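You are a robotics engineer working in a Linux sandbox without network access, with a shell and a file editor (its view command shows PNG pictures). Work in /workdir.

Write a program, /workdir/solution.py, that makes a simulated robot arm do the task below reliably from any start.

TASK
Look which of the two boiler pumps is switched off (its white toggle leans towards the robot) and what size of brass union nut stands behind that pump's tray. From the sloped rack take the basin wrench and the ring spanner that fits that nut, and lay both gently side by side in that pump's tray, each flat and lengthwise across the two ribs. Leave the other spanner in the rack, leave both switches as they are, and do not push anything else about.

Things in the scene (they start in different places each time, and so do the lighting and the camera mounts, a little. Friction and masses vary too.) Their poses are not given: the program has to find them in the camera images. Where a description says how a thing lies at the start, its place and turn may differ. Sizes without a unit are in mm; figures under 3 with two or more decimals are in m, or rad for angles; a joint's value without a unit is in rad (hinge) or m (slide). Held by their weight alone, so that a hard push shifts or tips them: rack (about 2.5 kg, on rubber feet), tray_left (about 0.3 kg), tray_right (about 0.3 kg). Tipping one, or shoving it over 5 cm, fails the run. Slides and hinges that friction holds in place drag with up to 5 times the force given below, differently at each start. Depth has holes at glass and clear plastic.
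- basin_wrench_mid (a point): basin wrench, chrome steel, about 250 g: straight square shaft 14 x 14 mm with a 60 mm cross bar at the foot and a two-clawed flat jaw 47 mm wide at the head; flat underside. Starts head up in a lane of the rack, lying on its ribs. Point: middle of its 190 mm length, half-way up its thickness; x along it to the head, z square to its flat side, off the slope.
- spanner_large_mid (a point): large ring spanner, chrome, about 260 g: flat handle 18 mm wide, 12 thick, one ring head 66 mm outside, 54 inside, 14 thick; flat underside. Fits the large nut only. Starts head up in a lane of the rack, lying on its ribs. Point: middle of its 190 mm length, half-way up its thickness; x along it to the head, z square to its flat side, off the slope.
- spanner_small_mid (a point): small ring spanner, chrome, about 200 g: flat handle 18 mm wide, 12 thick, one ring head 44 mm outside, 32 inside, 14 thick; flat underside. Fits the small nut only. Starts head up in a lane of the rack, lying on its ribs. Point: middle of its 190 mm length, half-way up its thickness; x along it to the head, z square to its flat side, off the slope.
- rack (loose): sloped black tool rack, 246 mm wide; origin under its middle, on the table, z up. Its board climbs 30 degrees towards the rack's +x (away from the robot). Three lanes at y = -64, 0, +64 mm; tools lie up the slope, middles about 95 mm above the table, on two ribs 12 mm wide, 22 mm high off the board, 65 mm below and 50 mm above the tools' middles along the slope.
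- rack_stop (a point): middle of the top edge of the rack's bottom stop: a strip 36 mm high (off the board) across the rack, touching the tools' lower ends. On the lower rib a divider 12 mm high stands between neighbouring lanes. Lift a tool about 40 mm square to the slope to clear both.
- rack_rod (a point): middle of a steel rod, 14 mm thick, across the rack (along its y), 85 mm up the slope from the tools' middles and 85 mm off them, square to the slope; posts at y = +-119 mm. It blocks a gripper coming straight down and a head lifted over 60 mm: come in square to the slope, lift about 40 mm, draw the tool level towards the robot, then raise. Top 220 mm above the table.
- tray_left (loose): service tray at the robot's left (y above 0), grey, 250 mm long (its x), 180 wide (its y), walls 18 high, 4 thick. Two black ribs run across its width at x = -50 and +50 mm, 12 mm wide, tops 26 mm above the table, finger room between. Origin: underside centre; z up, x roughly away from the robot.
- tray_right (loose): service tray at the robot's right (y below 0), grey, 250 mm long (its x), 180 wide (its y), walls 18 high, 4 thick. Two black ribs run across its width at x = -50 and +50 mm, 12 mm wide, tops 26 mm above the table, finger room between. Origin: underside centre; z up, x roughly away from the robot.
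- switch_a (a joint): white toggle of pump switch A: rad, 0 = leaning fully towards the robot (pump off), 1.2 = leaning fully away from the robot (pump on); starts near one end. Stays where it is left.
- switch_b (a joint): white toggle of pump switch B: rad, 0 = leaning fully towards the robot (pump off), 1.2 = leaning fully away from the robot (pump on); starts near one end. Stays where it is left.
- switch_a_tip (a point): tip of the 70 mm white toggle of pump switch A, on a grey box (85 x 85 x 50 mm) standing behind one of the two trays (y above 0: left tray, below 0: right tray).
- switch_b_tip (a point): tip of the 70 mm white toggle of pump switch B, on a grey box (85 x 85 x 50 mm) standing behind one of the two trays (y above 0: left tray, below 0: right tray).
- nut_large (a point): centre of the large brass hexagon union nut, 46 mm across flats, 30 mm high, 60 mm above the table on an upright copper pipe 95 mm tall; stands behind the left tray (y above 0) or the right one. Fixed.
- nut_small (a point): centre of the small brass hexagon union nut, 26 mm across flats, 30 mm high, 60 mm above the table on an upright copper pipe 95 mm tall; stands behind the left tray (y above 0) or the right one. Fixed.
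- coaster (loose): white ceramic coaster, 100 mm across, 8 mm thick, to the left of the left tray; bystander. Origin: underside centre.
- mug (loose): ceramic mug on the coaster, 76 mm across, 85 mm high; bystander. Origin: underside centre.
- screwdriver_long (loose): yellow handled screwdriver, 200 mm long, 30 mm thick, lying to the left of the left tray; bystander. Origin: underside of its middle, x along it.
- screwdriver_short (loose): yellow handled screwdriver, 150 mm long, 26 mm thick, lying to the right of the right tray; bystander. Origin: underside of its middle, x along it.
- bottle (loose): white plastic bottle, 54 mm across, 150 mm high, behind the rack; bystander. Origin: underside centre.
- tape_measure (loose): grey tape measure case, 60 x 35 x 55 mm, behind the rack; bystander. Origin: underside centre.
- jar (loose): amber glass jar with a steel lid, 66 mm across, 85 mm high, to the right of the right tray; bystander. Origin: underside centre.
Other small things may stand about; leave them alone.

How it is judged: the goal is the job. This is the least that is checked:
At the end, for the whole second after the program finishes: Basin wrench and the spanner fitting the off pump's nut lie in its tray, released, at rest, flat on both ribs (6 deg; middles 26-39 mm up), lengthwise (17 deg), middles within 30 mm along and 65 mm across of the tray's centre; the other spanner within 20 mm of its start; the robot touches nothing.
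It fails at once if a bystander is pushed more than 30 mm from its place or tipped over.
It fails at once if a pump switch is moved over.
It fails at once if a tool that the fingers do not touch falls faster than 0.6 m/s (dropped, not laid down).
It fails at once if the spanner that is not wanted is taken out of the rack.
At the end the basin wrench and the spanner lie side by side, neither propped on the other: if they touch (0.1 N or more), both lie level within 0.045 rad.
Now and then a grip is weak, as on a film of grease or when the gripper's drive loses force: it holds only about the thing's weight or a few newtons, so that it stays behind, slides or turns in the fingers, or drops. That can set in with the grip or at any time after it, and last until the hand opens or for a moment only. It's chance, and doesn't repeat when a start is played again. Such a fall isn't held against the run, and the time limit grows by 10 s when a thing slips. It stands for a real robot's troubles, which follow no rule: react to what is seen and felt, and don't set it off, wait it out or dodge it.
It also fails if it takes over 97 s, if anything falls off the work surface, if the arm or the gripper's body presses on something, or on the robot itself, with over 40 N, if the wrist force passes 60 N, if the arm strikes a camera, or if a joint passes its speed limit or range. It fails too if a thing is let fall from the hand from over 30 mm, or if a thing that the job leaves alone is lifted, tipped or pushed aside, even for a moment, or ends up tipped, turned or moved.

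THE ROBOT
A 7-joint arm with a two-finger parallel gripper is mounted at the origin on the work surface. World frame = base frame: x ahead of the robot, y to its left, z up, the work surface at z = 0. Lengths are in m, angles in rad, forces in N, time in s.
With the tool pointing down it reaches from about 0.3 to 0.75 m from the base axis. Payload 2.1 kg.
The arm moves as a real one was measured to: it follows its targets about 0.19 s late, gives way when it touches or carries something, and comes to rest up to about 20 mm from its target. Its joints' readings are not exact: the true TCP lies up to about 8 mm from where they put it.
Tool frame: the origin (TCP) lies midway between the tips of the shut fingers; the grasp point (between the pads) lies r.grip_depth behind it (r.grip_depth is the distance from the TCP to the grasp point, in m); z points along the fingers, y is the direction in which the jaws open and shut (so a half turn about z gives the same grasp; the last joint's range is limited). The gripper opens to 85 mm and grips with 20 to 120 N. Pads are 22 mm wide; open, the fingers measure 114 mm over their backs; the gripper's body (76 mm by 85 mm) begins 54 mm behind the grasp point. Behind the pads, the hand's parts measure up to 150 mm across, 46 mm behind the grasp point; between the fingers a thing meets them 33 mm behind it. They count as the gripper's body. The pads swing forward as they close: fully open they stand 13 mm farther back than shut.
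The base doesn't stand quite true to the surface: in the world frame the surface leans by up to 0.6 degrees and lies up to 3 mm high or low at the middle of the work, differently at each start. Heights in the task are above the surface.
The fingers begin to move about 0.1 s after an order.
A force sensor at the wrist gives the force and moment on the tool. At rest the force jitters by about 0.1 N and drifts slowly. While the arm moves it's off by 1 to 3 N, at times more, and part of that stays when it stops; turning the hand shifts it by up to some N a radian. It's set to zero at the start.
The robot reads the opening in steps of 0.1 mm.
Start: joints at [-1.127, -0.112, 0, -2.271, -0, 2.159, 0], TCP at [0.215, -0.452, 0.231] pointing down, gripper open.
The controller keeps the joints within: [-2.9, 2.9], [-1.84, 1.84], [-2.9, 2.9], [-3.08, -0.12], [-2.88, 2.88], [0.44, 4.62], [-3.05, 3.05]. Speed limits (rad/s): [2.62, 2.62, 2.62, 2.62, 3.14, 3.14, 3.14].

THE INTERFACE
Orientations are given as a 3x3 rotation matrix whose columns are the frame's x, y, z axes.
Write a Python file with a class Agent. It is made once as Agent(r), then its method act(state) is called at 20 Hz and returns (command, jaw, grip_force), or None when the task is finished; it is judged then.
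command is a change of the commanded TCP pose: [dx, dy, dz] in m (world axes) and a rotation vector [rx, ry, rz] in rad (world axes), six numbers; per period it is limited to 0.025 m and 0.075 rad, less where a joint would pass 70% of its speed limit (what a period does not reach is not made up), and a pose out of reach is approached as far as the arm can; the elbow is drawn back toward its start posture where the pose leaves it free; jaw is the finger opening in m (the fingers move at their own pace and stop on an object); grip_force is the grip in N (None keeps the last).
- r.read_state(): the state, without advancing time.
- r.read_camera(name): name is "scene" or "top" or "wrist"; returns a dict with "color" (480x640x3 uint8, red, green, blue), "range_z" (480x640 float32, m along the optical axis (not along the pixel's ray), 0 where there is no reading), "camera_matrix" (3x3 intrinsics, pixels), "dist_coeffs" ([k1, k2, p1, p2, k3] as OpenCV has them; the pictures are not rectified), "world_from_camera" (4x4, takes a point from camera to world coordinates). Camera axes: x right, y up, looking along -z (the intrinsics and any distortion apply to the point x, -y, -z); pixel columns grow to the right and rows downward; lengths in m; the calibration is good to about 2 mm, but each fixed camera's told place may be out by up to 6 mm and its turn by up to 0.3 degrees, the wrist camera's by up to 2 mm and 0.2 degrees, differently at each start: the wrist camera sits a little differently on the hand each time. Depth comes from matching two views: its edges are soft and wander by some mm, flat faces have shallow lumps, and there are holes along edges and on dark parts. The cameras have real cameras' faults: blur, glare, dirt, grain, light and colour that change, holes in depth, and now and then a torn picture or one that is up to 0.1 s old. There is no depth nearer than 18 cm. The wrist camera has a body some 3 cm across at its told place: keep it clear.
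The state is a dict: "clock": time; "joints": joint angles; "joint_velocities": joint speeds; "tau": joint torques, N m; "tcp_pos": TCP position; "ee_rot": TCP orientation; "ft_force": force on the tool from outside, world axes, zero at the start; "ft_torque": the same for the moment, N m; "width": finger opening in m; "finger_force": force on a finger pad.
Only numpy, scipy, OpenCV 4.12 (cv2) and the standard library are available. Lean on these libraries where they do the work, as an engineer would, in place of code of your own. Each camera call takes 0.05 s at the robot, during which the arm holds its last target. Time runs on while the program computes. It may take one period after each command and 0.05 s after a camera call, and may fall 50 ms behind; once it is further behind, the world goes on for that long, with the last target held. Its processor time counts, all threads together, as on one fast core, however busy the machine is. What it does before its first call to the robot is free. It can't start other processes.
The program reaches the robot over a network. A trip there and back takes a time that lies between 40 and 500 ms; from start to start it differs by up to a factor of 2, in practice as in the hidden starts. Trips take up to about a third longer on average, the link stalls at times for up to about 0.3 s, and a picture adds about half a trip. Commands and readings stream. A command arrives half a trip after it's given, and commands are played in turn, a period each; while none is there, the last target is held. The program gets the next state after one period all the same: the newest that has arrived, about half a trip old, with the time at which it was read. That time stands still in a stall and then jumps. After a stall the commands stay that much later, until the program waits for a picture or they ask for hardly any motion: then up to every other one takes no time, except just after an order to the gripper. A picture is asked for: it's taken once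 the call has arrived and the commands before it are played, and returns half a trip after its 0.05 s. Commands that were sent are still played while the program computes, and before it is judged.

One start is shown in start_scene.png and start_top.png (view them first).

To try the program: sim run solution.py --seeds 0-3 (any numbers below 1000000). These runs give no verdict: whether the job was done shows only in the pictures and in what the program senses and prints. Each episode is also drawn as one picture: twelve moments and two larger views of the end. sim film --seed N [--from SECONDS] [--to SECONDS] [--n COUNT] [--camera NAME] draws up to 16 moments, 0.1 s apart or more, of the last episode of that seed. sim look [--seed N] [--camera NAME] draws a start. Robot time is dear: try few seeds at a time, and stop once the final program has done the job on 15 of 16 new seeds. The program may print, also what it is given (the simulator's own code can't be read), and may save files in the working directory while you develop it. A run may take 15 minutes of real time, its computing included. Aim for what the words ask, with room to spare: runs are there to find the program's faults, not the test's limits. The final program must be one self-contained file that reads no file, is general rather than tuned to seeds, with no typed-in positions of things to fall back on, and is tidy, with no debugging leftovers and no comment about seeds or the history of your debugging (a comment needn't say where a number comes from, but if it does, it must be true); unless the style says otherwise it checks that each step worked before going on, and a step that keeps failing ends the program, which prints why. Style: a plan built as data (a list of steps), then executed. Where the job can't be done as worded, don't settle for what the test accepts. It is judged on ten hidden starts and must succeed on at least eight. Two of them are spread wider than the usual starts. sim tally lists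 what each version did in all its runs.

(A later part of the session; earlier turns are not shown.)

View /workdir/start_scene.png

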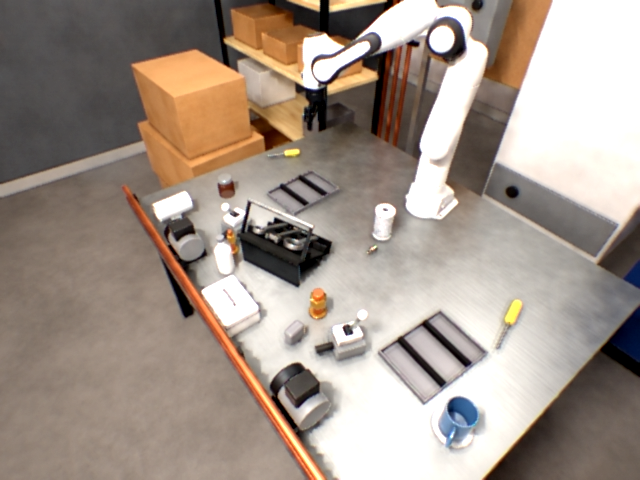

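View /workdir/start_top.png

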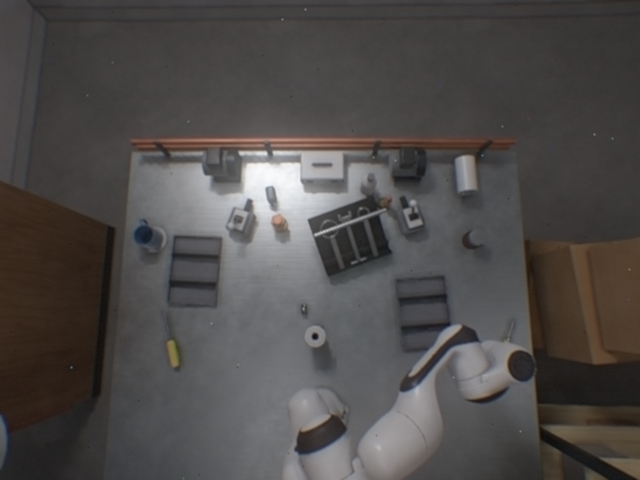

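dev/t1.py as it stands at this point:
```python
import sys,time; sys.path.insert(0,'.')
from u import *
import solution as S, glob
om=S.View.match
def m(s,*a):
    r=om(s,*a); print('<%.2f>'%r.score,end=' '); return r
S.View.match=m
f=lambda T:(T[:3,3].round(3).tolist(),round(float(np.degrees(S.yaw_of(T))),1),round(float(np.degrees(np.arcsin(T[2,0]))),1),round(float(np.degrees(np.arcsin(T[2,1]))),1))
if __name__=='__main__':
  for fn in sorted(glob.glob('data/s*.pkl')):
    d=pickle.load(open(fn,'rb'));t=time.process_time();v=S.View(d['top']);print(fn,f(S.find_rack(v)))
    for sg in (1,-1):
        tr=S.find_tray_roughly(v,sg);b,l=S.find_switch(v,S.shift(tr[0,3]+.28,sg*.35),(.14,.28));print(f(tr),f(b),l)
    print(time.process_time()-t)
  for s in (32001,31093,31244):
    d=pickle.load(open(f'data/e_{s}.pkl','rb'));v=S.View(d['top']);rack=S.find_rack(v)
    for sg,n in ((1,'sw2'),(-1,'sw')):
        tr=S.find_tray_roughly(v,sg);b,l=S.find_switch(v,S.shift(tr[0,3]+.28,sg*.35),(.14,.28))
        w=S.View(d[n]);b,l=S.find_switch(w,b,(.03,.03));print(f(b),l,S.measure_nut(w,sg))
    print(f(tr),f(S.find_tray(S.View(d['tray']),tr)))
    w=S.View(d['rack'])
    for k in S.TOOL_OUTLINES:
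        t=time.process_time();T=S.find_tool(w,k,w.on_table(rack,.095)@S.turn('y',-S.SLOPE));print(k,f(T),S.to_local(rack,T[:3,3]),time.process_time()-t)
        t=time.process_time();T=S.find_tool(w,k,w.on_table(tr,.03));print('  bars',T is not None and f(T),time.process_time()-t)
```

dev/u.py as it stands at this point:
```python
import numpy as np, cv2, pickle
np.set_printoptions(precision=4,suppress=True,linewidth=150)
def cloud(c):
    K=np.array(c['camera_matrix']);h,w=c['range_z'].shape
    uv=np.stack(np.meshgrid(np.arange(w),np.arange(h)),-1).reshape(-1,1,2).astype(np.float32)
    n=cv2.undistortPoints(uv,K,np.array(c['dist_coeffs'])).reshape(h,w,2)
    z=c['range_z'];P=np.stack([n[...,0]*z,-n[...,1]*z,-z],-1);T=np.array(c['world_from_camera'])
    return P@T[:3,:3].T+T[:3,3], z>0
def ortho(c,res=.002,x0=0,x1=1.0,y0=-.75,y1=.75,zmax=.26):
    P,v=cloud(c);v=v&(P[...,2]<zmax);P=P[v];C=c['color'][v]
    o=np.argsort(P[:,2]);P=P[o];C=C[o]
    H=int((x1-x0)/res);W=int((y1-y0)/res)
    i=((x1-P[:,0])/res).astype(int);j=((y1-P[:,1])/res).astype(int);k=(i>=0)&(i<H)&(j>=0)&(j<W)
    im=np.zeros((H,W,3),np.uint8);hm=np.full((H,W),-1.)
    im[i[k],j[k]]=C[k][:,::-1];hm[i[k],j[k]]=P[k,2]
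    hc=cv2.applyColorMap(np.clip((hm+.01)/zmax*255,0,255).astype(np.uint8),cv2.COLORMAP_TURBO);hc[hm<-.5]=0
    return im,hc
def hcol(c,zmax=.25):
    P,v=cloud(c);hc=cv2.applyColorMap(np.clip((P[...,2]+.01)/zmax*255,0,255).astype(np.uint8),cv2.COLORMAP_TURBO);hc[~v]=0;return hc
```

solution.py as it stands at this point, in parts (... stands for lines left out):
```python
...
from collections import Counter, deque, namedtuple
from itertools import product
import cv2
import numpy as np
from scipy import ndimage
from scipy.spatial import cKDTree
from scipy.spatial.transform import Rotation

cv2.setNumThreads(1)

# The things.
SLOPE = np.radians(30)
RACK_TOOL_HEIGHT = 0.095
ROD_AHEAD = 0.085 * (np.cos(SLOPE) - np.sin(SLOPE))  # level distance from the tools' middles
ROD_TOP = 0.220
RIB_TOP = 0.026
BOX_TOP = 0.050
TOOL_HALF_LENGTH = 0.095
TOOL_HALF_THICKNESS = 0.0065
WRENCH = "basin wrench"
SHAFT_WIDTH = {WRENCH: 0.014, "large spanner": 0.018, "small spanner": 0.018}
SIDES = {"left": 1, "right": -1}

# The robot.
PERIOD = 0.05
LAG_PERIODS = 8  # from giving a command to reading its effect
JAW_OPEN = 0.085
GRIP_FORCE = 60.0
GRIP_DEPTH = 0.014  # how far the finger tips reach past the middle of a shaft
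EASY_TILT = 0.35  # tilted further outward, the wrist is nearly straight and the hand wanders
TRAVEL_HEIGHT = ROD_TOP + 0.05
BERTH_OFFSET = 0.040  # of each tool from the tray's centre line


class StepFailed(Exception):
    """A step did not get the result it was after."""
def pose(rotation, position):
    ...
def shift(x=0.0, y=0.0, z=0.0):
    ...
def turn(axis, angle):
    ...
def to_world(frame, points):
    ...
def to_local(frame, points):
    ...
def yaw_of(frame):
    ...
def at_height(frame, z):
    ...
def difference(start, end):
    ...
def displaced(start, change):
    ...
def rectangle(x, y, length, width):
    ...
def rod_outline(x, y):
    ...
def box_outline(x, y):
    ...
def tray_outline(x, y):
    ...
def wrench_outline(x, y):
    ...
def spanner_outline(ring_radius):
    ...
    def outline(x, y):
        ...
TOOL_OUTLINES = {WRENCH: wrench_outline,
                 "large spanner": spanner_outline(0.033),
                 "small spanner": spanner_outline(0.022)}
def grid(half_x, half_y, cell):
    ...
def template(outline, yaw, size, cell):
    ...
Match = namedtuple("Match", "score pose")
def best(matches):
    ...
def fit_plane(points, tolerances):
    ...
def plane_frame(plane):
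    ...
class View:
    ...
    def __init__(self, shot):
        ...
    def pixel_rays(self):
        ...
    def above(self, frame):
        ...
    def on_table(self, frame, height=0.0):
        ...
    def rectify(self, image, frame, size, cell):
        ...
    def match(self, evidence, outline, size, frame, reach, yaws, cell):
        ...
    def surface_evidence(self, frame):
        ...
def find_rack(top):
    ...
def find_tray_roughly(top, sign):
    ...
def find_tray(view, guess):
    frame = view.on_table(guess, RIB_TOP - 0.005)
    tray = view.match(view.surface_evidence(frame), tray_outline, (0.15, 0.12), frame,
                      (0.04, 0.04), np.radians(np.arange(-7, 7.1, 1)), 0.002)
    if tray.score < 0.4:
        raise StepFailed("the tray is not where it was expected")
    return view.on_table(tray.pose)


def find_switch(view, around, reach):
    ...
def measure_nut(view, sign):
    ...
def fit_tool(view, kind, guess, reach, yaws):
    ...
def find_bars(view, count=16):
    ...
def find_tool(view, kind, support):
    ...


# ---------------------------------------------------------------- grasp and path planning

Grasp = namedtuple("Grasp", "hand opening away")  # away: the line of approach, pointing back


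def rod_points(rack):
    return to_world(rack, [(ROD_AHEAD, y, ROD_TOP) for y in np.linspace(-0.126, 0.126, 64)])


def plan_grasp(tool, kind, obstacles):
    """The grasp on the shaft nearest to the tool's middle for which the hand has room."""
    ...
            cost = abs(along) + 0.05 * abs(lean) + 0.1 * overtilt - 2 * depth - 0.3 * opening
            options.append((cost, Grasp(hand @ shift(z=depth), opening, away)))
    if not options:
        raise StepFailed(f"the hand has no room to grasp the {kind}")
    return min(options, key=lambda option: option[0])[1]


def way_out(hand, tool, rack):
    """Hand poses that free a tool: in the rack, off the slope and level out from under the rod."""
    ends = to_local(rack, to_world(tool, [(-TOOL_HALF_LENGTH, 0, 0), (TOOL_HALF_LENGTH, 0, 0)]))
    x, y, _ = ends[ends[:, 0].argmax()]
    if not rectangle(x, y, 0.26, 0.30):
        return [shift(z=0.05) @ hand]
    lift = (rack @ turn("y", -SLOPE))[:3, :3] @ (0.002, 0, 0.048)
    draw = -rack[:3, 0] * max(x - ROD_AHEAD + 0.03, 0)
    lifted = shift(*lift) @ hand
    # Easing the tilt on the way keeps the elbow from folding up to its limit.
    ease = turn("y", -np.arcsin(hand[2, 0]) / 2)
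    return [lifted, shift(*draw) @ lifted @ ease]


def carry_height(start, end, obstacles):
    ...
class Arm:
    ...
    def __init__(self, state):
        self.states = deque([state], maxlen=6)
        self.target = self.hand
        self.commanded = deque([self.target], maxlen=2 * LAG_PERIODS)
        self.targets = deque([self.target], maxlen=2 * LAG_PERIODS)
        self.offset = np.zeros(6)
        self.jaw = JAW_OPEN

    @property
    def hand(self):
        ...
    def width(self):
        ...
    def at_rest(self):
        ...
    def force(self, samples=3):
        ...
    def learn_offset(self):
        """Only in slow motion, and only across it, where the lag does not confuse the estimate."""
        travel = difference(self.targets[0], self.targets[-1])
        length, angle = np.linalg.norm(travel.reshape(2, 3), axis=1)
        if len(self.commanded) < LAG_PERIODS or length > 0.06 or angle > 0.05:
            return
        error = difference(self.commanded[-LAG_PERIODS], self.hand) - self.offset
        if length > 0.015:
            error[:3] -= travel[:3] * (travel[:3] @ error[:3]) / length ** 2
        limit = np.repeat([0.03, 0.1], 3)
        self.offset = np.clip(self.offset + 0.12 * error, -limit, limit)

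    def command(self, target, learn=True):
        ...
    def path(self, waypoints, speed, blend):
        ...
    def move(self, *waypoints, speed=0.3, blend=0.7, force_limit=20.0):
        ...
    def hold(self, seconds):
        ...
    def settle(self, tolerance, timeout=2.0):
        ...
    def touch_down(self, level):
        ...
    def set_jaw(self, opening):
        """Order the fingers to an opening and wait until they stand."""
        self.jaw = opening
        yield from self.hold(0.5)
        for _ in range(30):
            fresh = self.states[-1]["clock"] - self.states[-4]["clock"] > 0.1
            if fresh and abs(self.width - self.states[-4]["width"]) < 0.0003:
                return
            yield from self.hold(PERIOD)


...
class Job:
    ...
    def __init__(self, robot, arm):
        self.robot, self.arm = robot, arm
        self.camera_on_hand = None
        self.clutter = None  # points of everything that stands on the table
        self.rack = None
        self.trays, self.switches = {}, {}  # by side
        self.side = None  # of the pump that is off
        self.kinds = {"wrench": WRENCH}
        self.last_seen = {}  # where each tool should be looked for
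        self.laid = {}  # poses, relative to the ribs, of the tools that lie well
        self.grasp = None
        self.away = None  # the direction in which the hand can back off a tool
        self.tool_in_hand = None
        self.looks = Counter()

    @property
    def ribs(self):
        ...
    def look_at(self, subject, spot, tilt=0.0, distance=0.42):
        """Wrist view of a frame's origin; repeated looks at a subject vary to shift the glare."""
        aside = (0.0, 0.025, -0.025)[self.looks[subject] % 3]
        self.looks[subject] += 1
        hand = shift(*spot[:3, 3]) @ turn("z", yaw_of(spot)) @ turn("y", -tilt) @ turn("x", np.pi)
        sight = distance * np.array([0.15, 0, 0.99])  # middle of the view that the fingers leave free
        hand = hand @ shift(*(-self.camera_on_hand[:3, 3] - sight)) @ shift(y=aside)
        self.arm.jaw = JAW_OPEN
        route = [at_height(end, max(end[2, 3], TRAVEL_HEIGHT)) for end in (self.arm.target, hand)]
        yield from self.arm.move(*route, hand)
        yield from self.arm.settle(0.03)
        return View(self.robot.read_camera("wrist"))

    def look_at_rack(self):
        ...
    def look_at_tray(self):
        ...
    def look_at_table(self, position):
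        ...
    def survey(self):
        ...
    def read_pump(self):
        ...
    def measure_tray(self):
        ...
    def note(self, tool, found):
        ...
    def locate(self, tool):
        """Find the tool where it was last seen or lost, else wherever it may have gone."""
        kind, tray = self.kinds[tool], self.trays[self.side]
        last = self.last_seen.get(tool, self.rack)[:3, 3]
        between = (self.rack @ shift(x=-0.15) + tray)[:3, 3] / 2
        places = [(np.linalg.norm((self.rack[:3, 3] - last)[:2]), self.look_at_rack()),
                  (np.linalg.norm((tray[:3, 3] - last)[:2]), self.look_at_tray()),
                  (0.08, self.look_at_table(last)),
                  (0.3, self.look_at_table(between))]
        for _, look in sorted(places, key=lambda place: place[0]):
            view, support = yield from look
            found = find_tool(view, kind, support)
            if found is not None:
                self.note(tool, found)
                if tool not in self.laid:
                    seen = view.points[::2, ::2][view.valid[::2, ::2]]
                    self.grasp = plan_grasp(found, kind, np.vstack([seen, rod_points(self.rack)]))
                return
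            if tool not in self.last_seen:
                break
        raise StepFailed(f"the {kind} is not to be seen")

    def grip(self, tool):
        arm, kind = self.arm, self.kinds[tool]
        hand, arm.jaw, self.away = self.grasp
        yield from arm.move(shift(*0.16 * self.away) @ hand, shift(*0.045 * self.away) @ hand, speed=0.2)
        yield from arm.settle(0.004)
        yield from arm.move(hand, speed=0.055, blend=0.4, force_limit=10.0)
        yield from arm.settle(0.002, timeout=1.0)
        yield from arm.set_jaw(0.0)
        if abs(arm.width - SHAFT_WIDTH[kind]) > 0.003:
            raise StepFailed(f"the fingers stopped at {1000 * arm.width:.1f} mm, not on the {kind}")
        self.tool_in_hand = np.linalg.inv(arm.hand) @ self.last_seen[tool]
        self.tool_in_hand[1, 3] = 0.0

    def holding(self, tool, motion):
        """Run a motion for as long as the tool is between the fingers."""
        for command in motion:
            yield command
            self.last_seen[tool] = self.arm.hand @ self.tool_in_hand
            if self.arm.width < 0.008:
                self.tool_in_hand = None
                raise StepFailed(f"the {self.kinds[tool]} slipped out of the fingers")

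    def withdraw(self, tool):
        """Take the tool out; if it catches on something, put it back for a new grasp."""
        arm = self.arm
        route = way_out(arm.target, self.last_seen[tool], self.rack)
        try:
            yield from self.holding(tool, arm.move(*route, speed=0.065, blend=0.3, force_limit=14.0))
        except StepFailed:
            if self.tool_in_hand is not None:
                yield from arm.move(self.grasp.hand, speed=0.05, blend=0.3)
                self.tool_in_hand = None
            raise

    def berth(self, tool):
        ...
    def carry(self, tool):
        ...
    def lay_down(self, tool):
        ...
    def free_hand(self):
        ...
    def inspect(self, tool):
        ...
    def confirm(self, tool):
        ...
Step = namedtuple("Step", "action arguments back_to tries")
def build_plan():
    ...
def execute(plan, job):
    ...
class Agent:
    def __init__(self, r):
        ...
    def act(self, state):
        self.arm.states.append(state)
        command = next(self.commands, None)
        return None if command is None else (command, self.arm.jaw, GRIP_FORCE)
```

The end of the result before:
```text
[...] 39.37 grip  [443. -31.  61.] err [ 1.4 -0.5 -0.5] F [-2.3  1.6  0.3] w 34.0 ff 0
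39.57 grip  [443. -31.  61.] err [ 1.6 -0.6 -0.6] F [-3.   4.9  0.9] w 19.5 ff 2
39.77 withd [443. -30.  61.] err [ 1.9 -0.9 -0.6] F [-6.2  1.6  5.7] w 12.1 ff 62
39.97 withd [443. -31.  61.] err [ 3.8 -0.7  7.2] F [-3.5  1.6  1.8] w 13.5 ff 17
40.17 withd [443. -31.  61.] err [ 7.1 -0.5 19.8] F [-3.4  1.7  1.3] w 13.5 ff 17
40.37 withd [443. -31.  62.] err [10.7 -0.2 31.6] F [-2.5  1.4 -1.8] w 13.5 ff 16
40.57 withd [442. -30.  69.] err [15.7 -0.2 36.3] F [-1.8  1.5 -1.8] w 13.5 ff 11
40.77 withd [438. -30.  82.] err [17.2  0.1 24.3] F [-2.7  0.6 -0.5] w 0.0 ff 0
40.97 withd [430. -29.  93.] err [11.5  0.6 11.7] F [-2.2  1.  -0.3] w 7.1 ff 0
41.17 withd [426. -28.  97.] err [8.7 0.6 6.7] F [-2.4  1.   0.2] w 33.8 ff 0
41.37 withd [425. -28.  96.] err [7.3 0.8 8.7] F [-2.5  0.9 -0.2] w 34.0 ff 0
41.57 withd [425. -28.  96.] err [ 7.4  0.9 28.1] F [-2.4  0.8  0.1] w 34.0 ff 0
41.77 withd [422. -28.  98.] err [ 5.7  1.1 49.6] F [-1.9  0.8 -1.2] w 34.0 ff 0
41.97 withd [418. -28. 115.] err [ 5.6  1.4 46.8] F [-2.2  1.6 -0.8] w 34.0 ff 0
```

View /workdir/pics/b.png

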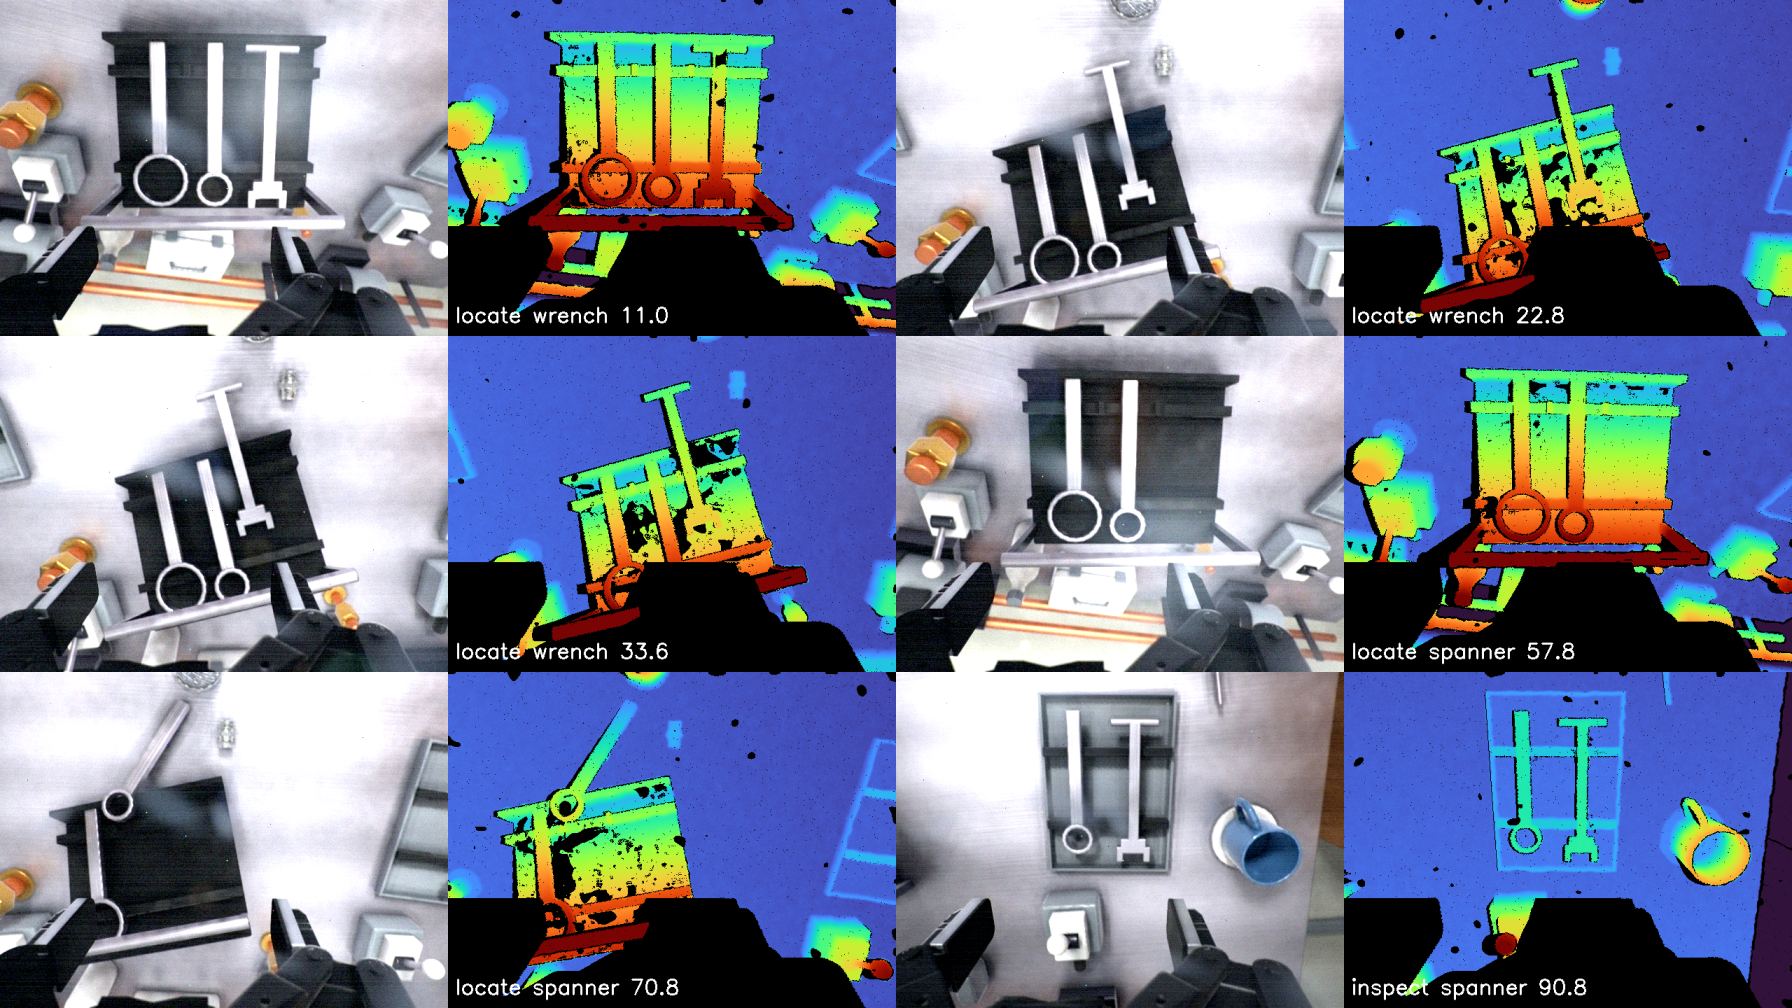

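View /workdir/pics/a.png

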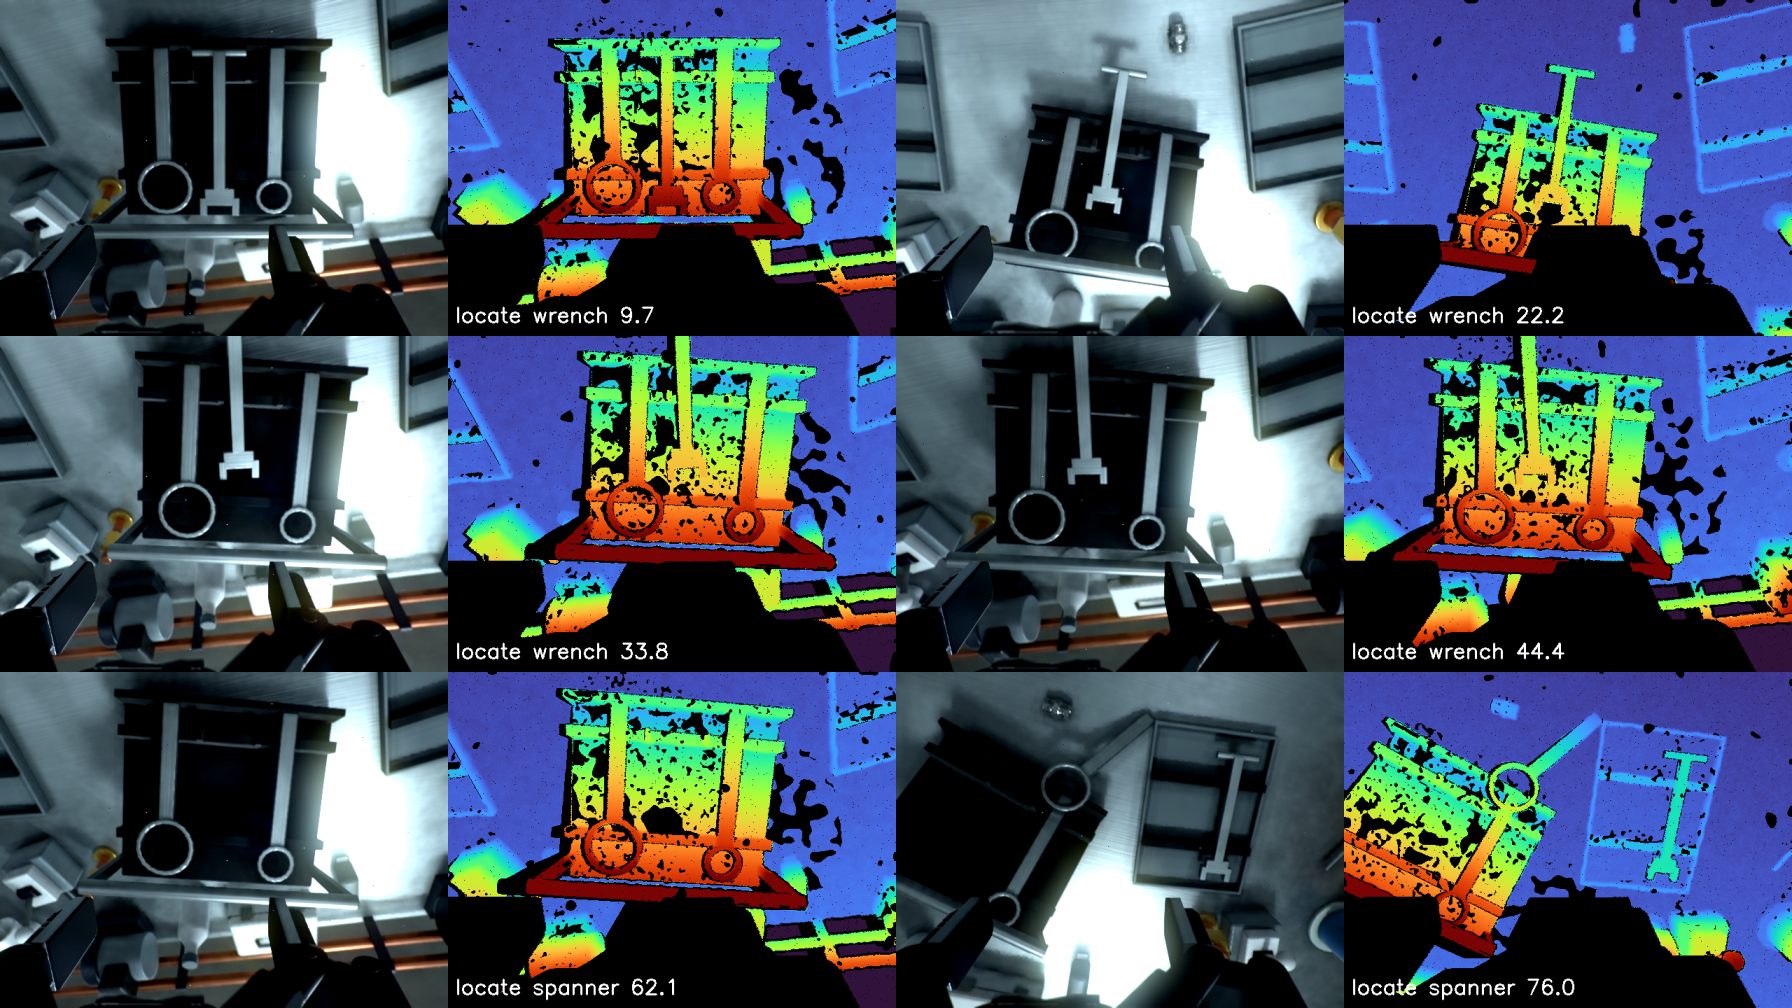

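```bash
cd /workdir; python3 - <<'E'
s=open('solution.py').read()
def rep(a,b):
    global s
    assert s.count(a)==1,a
    s=s.replace(a,b)
a=s.index("def rod_points");b=s.index("def way_out")
s=s[:a]+'''def rack_points(rack):
    """Tops of the rod, stop, ribs and dividers, which depth may miss on the black rack."""
    across = np.linspace(-0.124, 0.124, 125)
    dividers = across[abs(abs(across) - LANE_PITCH / 2) < 0.004]
    strips = [(0.085, 0.085, across), (-0.099, 0.007, across), (-0.065, -0.007, across),
              (0.050, -0.007, across), (-0.065, 0.005, dividers)]
    points = [(x + edge, y, z) for x, z, ys in strips for y in ys for edge in (-0.005, 0.005)]
    return to_world(rack @ shift(z=RACK_TOOL_HEIGHT) @ turn("y", -SLOPE), points)


def cramp(hand):
    """How much nearer to the shoulder the wrist comes than the elbow's range comfortably allows."""
    flange = to_world(hand, (0, 0, -WRIST_BEHIND_TCP))
    outward = np.cross(hand[:3, 2], (-flange[1], flange[0], 0))
    wrist = flange - WRIST_OFFSET * outward / np.linalg.norm(outward)
    return max(0.25 - np.linalg.norm(wrist - SHOULDER), 0)


def uncramped(hand, pivot=None):
    """The hand swung about a pivot (its tips by default) just until the elbow has room."""
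    axis = pose(hand[:3, :3], (hand if pivot is None else pivot)[:3, 3])
    swung = (axis @ turn("y", -angle) @ np.linalg.inv(axis) @ hand for angle in np.arange(0, 0.5, 0.03))
    return min(swung, key=cramp)


def plan_grasp(tool, kind, obstacles):
    """A deep grasp on the shaft, near the tool's middle, for which hand and arm have room."""
    if tool[:2, 0] @ tool[:2, 3] < 0:
        tool = tool @ turn("z", np.pi)  # keeps the camera on the robot's side
    upright = shift(*tool[:3, 3]) @ turn("z", yaw_of(tool)) @ turn("y", -np.arcsin(tool[2, 0]))
    local = to_local(upright, obstacles)
    obstacles = obstacles[(np.linalg.norm(local, axis=1) < 0.08)
                          | (rectangle(local[:, 0], local[:, 1], 0.4, 0.17) & (local[:, 2] > 0.015))]
    places = (0, -0.01, 0.01, -0.02, 0.02, -0.03, 0.03, -0.04)
    options = []
    for along, lean, opening in product(places, (0, 0.2, -0.2, -0.4), (0.05, 0.034)):
        hand = upright @ shift(x=along) @ turn("y", -lean) @ turn("x", np.pi)
        x, y, z = to_local(hand, obstacles).T
        beside = rectangle(x, y, 0.032, opening + 0.03) & (abs(y) > SHAFT_WIDTH[kind] / 2 + 0.007)
        room = np.sort(z[beside])[4] if beside.sum() > 4 else np.inf
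        depth = min(GRIP_DEPTH, room - 0.003)
        at_body = rectangle(x, y, 0.10, 0.16) & (z < depth - 0.055)
        at_camera = rectangle(x + 0.08, y, 0.07, 0.12) & (z < depth - 0.11)
        if depth <= 0 or (at_body | at_camera).sum() > 4:
            continue
        away = upright[:3, 2] if lean < 0 else -hand[:3, 2]
        overtilt = max(np.arcsin(hand[2, 0]) - EASY_TILT, 0)
        cost = (abs(along) + 0.05 * abs(lean) + 0.12 * overtilt + 2 * cramp(shift(*0.06 * away) @ hand)
                - 3.5 * depth - 0.3 * opening)
        options.append((cost, Grasp(hand @ shift(z=depth), opening, away)))
    if not options:
        raise StepFailed(f"the hand has no room to grasp the {kind}")
    return min(options, key=lambda option: option[0])[1]


'''+s[b:]
rep('''np.vstack([seen, rod_points(self.rack)]))''','''np.vstack([seen, table, rack_points(self.rack)]))''')
rep('''                    self.grasp = plan''','''                    x, y = grid(0.06, 0.05, 0.005).reshape(2, -1)
                    table = to_world(view.on_table(found), np.c_[x, y, 0 * x])
                    self.grasp = plan''')
rep('''            if found is not None:
                self.note(tool, found)
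                if''','''            if found is not None:
                if not self.last_seen:  # the first tool, still in its lane, places the rack exactly
                    x, y, z = to_local(self.rack, found[:3, 3])
                    self.rack = self.rack @ shift(x, y - LANE_PITCH * round(y / LANE_PITCH), z - RACK_TOOL_HEIGHT)
                self.note(tool, found)
                if''')
rep("ROD_AHEAD =","LANE_PITCH = 0.064\nROD_AHEAD =")
rep("JAW_OPEN = 0.085\n","SHOULDER = (0.0, 0.0, 0.333)\nWRIST_BEHIND_TCP = 0.280\nWRIST_OFFSET = 0.088\nJAW_OPEN = 0.085\n")
rep("GRIP_FORCE = 60.0\n","GRIP_FORCE = 60.0\nFULL_GRIP_FORCE = 120.0\n")
rep("        self.jaw = JAW_OPEN\n","        self.jaw = JAW_OPEN\n        self.grip_force = GRIP_FORCE\n")
rep("        self.jaw = opening\n","        self.jaw, self.grip_force = opening, GRIP_FORCE\n")
rep("self.arm.jaw, GRIP_FORCE)","self.arm.jaw, self.arm.grip_force)")
rep('''between the fingers."""''','''between the fingers; squeeze if the grip sags."""''')
rep('''slipped out of the fingers")
''','''slipped out of the fingers")
            if self.arm.states[-1]["finger_force"] < 0.6 * GRIP_FORCE:
                self.arm.grip_force = FULL_GRIP_FORCE
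''')
rep("np.repeat([0.03, 0.1], 3)","np.repeat([0.06, 0.25], 3)")
rep("hand = hand @ shift(*(-self.camera_on_hand[:3, 3] - sight)) @ shift(y=aside)","hand = uncramped(hand @ shift(*(-self.camera_on_hand[:3, 3] - sight)) @ shift(y=aside), spot)")
rep("route = [at_height(end, max(end[2, 3], TRAVEL_HEIGHT)) for end in (self.arm.target, hand)]\n        yield from self.arm.move(*route, hand)","yield from self.arm.move(*way_over(self.arm.target, hand))")
rep("        yield from arm.move(shift(*0.16 * self.away) @ hand, shift(*0.045 * self.away) @ hand, speed=0.2)","""        entry = uncramped(shift(*0.16 * self.away) @ hand)
        yield from arm.move(*way_over(arm.target, entry), shift(*0.045 * self.away) @ hand, speed=0.2)""")
rep("def way_out(",'''def way_over(start, end):
    """Poses that take the empty hand from start to end above everything on the table."""
    return [uncramped(at_height(hand, max(hand[2, 3], TRAVEL_HEIGHT))) for hand in (start, end)] + [end]


def way_out(''')
rep('''                yield from arm.move(self.grasp.hand, speed=0.05, blend=0.3)
                self.tool_in_hand = None
''','''                self.tool_in_hand = None
                passed = route[:1] if arm.target[2, 3] > route[0][2, 3] - 0.003 else []
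                yield from arm.move(*passed, self.grasp.hand, speed=0.05, blend=0.3, force_limit=30.0)
''')
rep('''    tray = view.match(view.surface_evidence(frame), tray_outline, (0.15, 0.12), frame,
                      (0.04, 0.04), np.radians(np.arange(-7, 7.1, 1)), 0.002)
''','''    evidence = view.surface_evidence(frame)
    tray = view.match(evidence, tray_outline, (0.16, 0.14), frame,
                      (0.12, 0.06), np.radians(np.arange(-12, 13, 3)), 0.004)
    tray = view.match(evidence, tray_outline, (0.15, 0.12), tray.pose,
                      (0.01, 0.01), np.radians(np.arange(-3, 4)), 0.002)
''')
open('solution.py','w').write(s)
E
mkdir -p data/more; cat > dev/dump2.py <<'E'
import pickle
class Agent:
    def __init__(s,r): s.r=r
    def act(s,st):
        d={n:s.r.read_camera(n) for n in ('top','scene')};f='data/more/%d.pkl'%(d['top']['world_from_camera'][0][3]*1e6);print(f);pickle.dump(d,open(f,'wb'))
E
sim run dev/dump2.py --seeds 10-33 | awk '/^seed .*ran/{s=$2} /data\/more/{sub(":","",s);print "mv",$1,"data/more/s"s".pkl"}' | sh
cat > dev/t2.py <<'E'
from t1 import *
g=lambda T:'(%.2f %.2f %d)'%(T[0,3],T[1,3],np.degrees(S.yaw_of(T)))
for fn in sorted(glob.glob('data/more/s*.pkl')):
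  d=pickle.load(open(fn,'rb'))
  for cam in sys.argv[1:]:
    v=S.View(d[cam]);print(fn[-6:-4],end=' ')
    try:
      print(g(S.find_rack(v)),end=' ')
      for sg in (1,-1):
        tr=S.find_tray_roughly(v,sg);b,l=S.find_switch(v,S.shift(tr[0,3]+.28,tr[1,3]),(.16,min(.3,abs(tr[1,3]))));print(g(tr),g(b),l and round(l,3),end=' | ')
    except S.StepFailed as e: print(e,end='')
    print()
E
python3 dev/t2.py top
```

```bash
cd /workdir; cat > dev/t3.py <<'E'
import sys,glob; sys.path.insert(0,'.')
from u import *
import solution as S
of=S.fit_tool;last=[0]
def ft(*a):
    r=of(*a)
    if r: last[0]=r.score
    return r
S.fit_tool=ft
om=S.View.match;ms=[0]
def m(s,*a):
    r=om(s,*a);ms[0]=r.score;return r
S.View.match=m
for f in sys.argv[1:]:
  D=pickle.load(open(f,'rb'));print(f,D['shots'][-1]['kinds']['spanner']);side=D['shots'][-1]['side']
  for c in D['shots']:
    st=c['step'];v=S.View(c);o='  '+st.ljust(16)
    if st=='read_pump':
        try: print(o,'nut %.4f'%S.measure_nut(v,S.SIDES[side]))
        except S.StepFailed as e: print(o,e)
    if st[:3] in('loc','ins'):
        if st[0]=='i': sup=S.find_tray(v,c['trays'][side])@S.shift(z=.0325);o+='tray %.2f '%ms[0]
        else: sup=v.on_table(c['rack'],.095)@S.turn('y',-S.SLOPE)
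        for k in S.TOOL_OUTLINES:
            T=S.find_tool(v,k,sup);o+=k[:5]+(' - ' if T is None else ' %.2f y%+.3f '%(last[0],S.to_local(sup,T[:3,3])[1]))
            if T is not None and st[0]=='l' and k==c['kinds'][st.split()[1]]:
                x,y,z=S.to_local(c['rack'],T[:3,3]);rk=c['rack']@S.shift(x,0,z-.095) if abs(x)<.015 else c['rack']
                G=S.plan_grasp(T,k,np.vstack([v.points[::2,::2][v.valid[::2,::2]],S.rack_points(rk)]));o+='[%s t%.2f o%d] '%((S.to_local(T,G.hand[:3,3])*1e3).round()[::2],np.arcsin(G.hand[2,0]),G.opening*1e3)
        print(o)
E
OMP_NUM_THREADS=1 python3 dev/t3.py data/r_*
```

```text
10 <0.72> (0.51 -0.01 -14) <0.51> <0.75> (0.38 0.37 7) (0.63 0.42 26) -0.039 | <0.44> <0.75> (0.43 -0.35 -4) (0.64 -0.41 -27) 0.037 | 
11 <0.70> (0.51 -0.04 0) <0.38> <0.77> (0.33 0.37 -11) (0.66 0.25 -14) -0.038 | <0.41> <0.71> (0.38 -0.41 0) (0.59 -0.36 -20) 0.028 | 
12 <0.74> (0.64 -0.02 8) <0.46> <0.73> (0.46 0.34 -12) (0.69 0.33 -15) 0.032 | <0.52> <0.68> (0.44 -0.26 0) (0.69 -0.26 15) -0.031 | 
13 <0.73> (0.56 0.13 21) <0.52> <0.75> (0.35 0.42 -15) (0.73 0.29 2) 0.039 | <0.46> <0.76> (0.50 -0.29 7) (0.73 -0.22 14) -0.034 | 
14 <0.70> (0.53 0.00 0) <0.49> <0.70> (0.42 0.25 7) (0.69 0.24 8) -0.032 | <0.50> <0.67> (0.46 -0.42 -11) (0.67 -0.25 -2) 0.037 | 
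15 <0.73> (0.59 0.01 0) <0.44> <0.71> (0.39 0.34 -3) (0.65 0.43 8) 0.033 | <0.48> <0.60> (0.39 -0.31 11) (0.64 -0.41 -8) -0.028 | 
16 <0.72> (0.57 -0.11 -3) <0.47> <0.74> (0.39 0.32 11) (0.67 0.31 -8) 0.035 | <0.49> <0.76> (0.42 -0.41 3) (0.63 -0.44 -2) -0.031 | 
17 <0.72> (0.53 -0.13 -11) <0.52> <0.77> (0.45 0.22 3) (0.62 0.39 8) -0.027 | <0.42> <0.76> (0.41 -0.42 0) (0.62 -0.46 -14) 0.034 | 
18 <0.75> (0.56 -0.02 -35) <0.53> <0.74> (0.39 0.36 0) (0.73 0.22 -9) 0.032 | <0.49> <0.73> (0.39 -0.26 8) (0.66 -0.39 -9) -0.03 | 
19 <0.61> (0.55 0.03 -7) <0.52> <0.73> (0.39 0.44 0) (0.71 0.26 2) -0.036 | <0.47> <0.72> (0.39 -0.22 0) (0.63 -0.26 21) 0.031 | 
20 <0.72> (0.61 0.00 9) <0.46> <0.74> (0.44 0.27 15) (0.66 0.36 8) -0.036 | <0.44> <0.77> (0.38 -0.37 -7) (0.72 -0.30 -14) 0.032 | 
21 <0.68> (0.66 0.05 4) <0.52> <0.65> (0.50 0.46 -12) (0.71 0.33 3) -0.035 | <0.50> <0.73> (0.45 -0.36 4) (0.71 -0.32 -9) 0.04 | 
22 <0.65> (0.51 0.08 30) <0.48> <0.72> (0.42 0.34 12) (0.61 0.45 15) 0.033 | <0.41> <0.75> (0.38 -0.28 -12) (0.63 -0.44 9) -0.034 | 
23 <0.75> (0.62 0.12 0) <0.45> <0.76> (0.37 0.23 -7) (0.67 0.41 -2) 0.038 | <0.46> <0.62> (0.51 -0.33 -3) (0.73 -0.30 -8) -0.025 | 
24 <0.71> (0.57 0.04 13) <0.50> <0.70> (0.41 0.37 -11) (0.62 0.33 -2) 0.029 | <0.46> <0.77> (0.38 -0.40 0) (0.64 -0.43 -26) -0.031 | 
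25 <0.71> (0.52 -0.13 -36) <0.51> <0.74> (0.38 0.30 8) (0.68 0.34 15) 0.042 | <0.38> <0.70> (0.33 -0.40 12) (0.63 -0.43 9) -0.027 | 
26 <0.73> (0.53 -0.09 6) <0.49> <0.76> (0.39 0.32 -8) (0.61 0.41 27) 0.033 | <0.51> <0.75> (0.43 -0.45 -4) (0.71 -0.27 15) -0.032 | 
27 <0.73> (0.62 -0.08 10) <0.46> <0.75> (0.40 0.29 -8) (0.67 0.31 21) 0.039 | <0.39> <0.73> (0.49 -0.35 -8) (0.70 -0.33 -3) -0.035 | 
28 <0.69> (0.54 0.04 6) <0.45> <0.73> (0.33 0.38 12) (0.70 0.26 -21) -0.027 | <0.49> <0.71> (0.42 -0.25 8) (0.69 -0.29 21) 0.026 | 
29 <0.70> (0.59 -0.04 -15) <0.51> <0.68> (0.35 0.32 0) (0.64 0.34 14) 0.04 | <0.43> <0.78> (0.36 -0.44 0) (0.67 -0.41 -2) -0.035 | 
30 <0.69> (0.50 -0.07 -12) <0.49> <0.79> (0.46 0.24 -12) (0.70 0.30 -9) 0.038 | <0.51> <0.71> (0.34 -0.35 4) (0.62 -0.42 3) -0.035 | 
31 <0.70> (0.54 -0.04 -14) <0.45> <0.76> (0.41 0.38 -12) (0.74 0.28 15) -0.031 | <0.49> <0.72> (0.45 -0.40 12) (0.67 -0.40 3) 0.033 | 
32 <0.67> (0.57 -0.02 -7) <0.50> <0.74> (0.43 0.45 3) (0.66 0.32 14) -0.028 | <0.48> <0.72> (0.39 -0.43 0) (0.73 -0.24 8) 0.037 | 
33 <0.71> (0.55 0.08 12) <0.56> <0.74> (0.51 0.40 0) (0.72 0.23 -9) -0.03 | <0.50> <0.75> (0.46 -0.23 -12) (0.64 -0.43 -21) 0.033 |
```

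```text
data/r_291845.pkl large spanner
  read_pump        nut 0.0489
  locate wrench   basin 0.79 y-0.006 [[ -3. -14.] t0.35 o50] large 0.80 y-0.068 small 0.86 y+0.057 
  locate wrench   basin 0.82 y-0.017 [[-20.  -4.] t0.24 o50] large 0.71 y-0.074 small - 
  locate wrench   basin 0.73 y-0.010 [[30. -7.] t0.24 o50] large 0.82 y-0.062 small 0.85 y+0.066 
  locate wrench   basin 0.74 y-0.011 [[30. -7.] t0.24 o34] large 0.84 y-0.060 small 0.87 y+0.066 
  inspect wrench  tray 0.61 basin 0.91 y+0.031 large - small 0.65 y-0.231 
  locate spanner  basin - large 0.83 y-0.061 [[ -3. -14.] t0.35 o50] small 0.87 y+0.066 
  locate spanner  basin 0.88 y+0.289 large 0.82 y+0.088 [[ -0. -14.] t0.36 o50] small 0.67 y+0.064 
  inspect spanner tray 0.57 basin 0.88 y+0.030 large 0.88 y-0.048 small - 
data/r_310932.pkl large spanner
  read_pump        nut 0.0487
  locate wrench   basin 0.86 y+0.060 [[ -3. -14.] t0.34 o50] large 0.85 y-0.004 small 0.88 y-0.067 
  inspect wrench  tray 0.60 basin 0.90 y+0.034 large - small - 
  locate spanner  basin - large 0.89 y-0.005 [[ -3. -14.] t0.34 o50] small 0.91 y-0.068 
  inspect spanner tray 0.53 basin 0.86 y+0.036 large 0.87 y-0.042 small - 
data/r_311260.pkl large spanner
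  read_pump        nut 0.0476
  locate wrench   basin 0.79 y+0.003 [[ -3. -14.] t0.35 o50] large 0.81 y+0.066 small 0.83 y-0.060 
  inspect wrench  tray 0.58 basin 0.90 y+0.036 large - small - 
  locate spanner  basin - large 0.80 y+0.065 [[ -3. -14.] t0.35 o50] small 0.83 y-0.060 
  inspect spanner tray 0.56 basin 0.88 y+0.036 large 0.87 y-0.044 small - 
data/r_312448.pkl small spanner
  read_pump        nut 0.0286
  locate wrench   basin 0.81 y-0.066 [[ -3. -14.] t0.33 o50] large 0.80 y-0.003 small 0.85 y+0.060 
  inspect wrench  tray 0.63 basin 0.90 y+0.038 large - small - 
  locate spanner  basin - large 0.81 y-0.004 small 0.84 y+0.060 [[ -3. -14.] t0.34 o50] 
  inspect spanner tray 0.60 basin 0.87 y+0.037 large - small 0.91 y-0.044 
data/r_312480.pkl small spanner
  read_pump        nut 0.0271
  locate wrench   basin 0.81 y-0.066 [[ -3. -14.] t0.34 o50] large 0.85 y+0.062 small 0.84 y-0.002 
  inspect wrench  tray 0.62 basin 0.88 y-0.040 large - small - 
  locate spanner  basin - large 0.83 y+0.062 small 0.84 y-0.002 [[ -3. -14.] t0.34 o50] 
  inspect spanner tray 0.57 basin 0.90 y-0.039 large - small 0.91 y+0.038 
data/r_315101.pkl small spanner
  read_pump        nut 0.0298
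  locate wrench   basin 0.82 y-0.018 [[ -3. -14.] t0.33 o50] large 0.84 y-0.080 small 0.87 y+0.046 
  inspect wrench  tray 0.62 basin 0.88 y-0.044 large - small - 
  locate spanner  basin - large 0.85 y-0.082 small 0.87 y+0.046 [[ -3. -14.] t0.33 o50] 
  inspect spanner tray 0.57 basin 0.87 y-0.044 large - small 0.89 y+0.034 
data/r_320013.pkl large spanner
  read_pump        nut 0.0482
  locate wrench   basin 0.83 y-0.068 [[ -3. -14.] t0.34 o50] large 0.87 y-0.004 small 0.81 y+0.060 
  inspect wrench  tray 0.65 basin 0.89 y-0.043 large - small - 
  locate spanner  basin - large 0.83 y-0.005 [[ -3. -14.] t0.34 o50] small 0.85 y+0.058 
  inspect spanner tray 0.61 basin 0.84 y-0.043 large 0.89 y+0.032 small - 
data/r_350386.pkl small spanner
  read_pump        nut 0.0271
  locate wrench   basin 0.86 y+0.056 [[ -3. -14.] t0.33 o50] large 0.86 y-0.070 small 0.88 y-0.006 
  locate wrench   basin 0.88 y+0.051 [[-10.  -3.] t0.22 o50] large 0.71 y-0.072 small - 
  locate wrench   basin 0.85 y+0.038 [[-0. -3.] t0.20 o34] large 0.66 y-0.074 small - 
  inspect wrench  tray 0.64 basin 0.91 y+0.034 large - small - 
  locate spanner  basin - large 0.87 y-0.070 small 0.88 y-0.008 [[ -3. -14.] t0.33 o50] 
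  locate spanner  basin - large - small 0.81 y+0.025 [[ -3. -13.] t0.15 o34] 
  inspect spanner tray 0.58 basin 0.88 y+0.036 large - small 0.90 y-0.042
```

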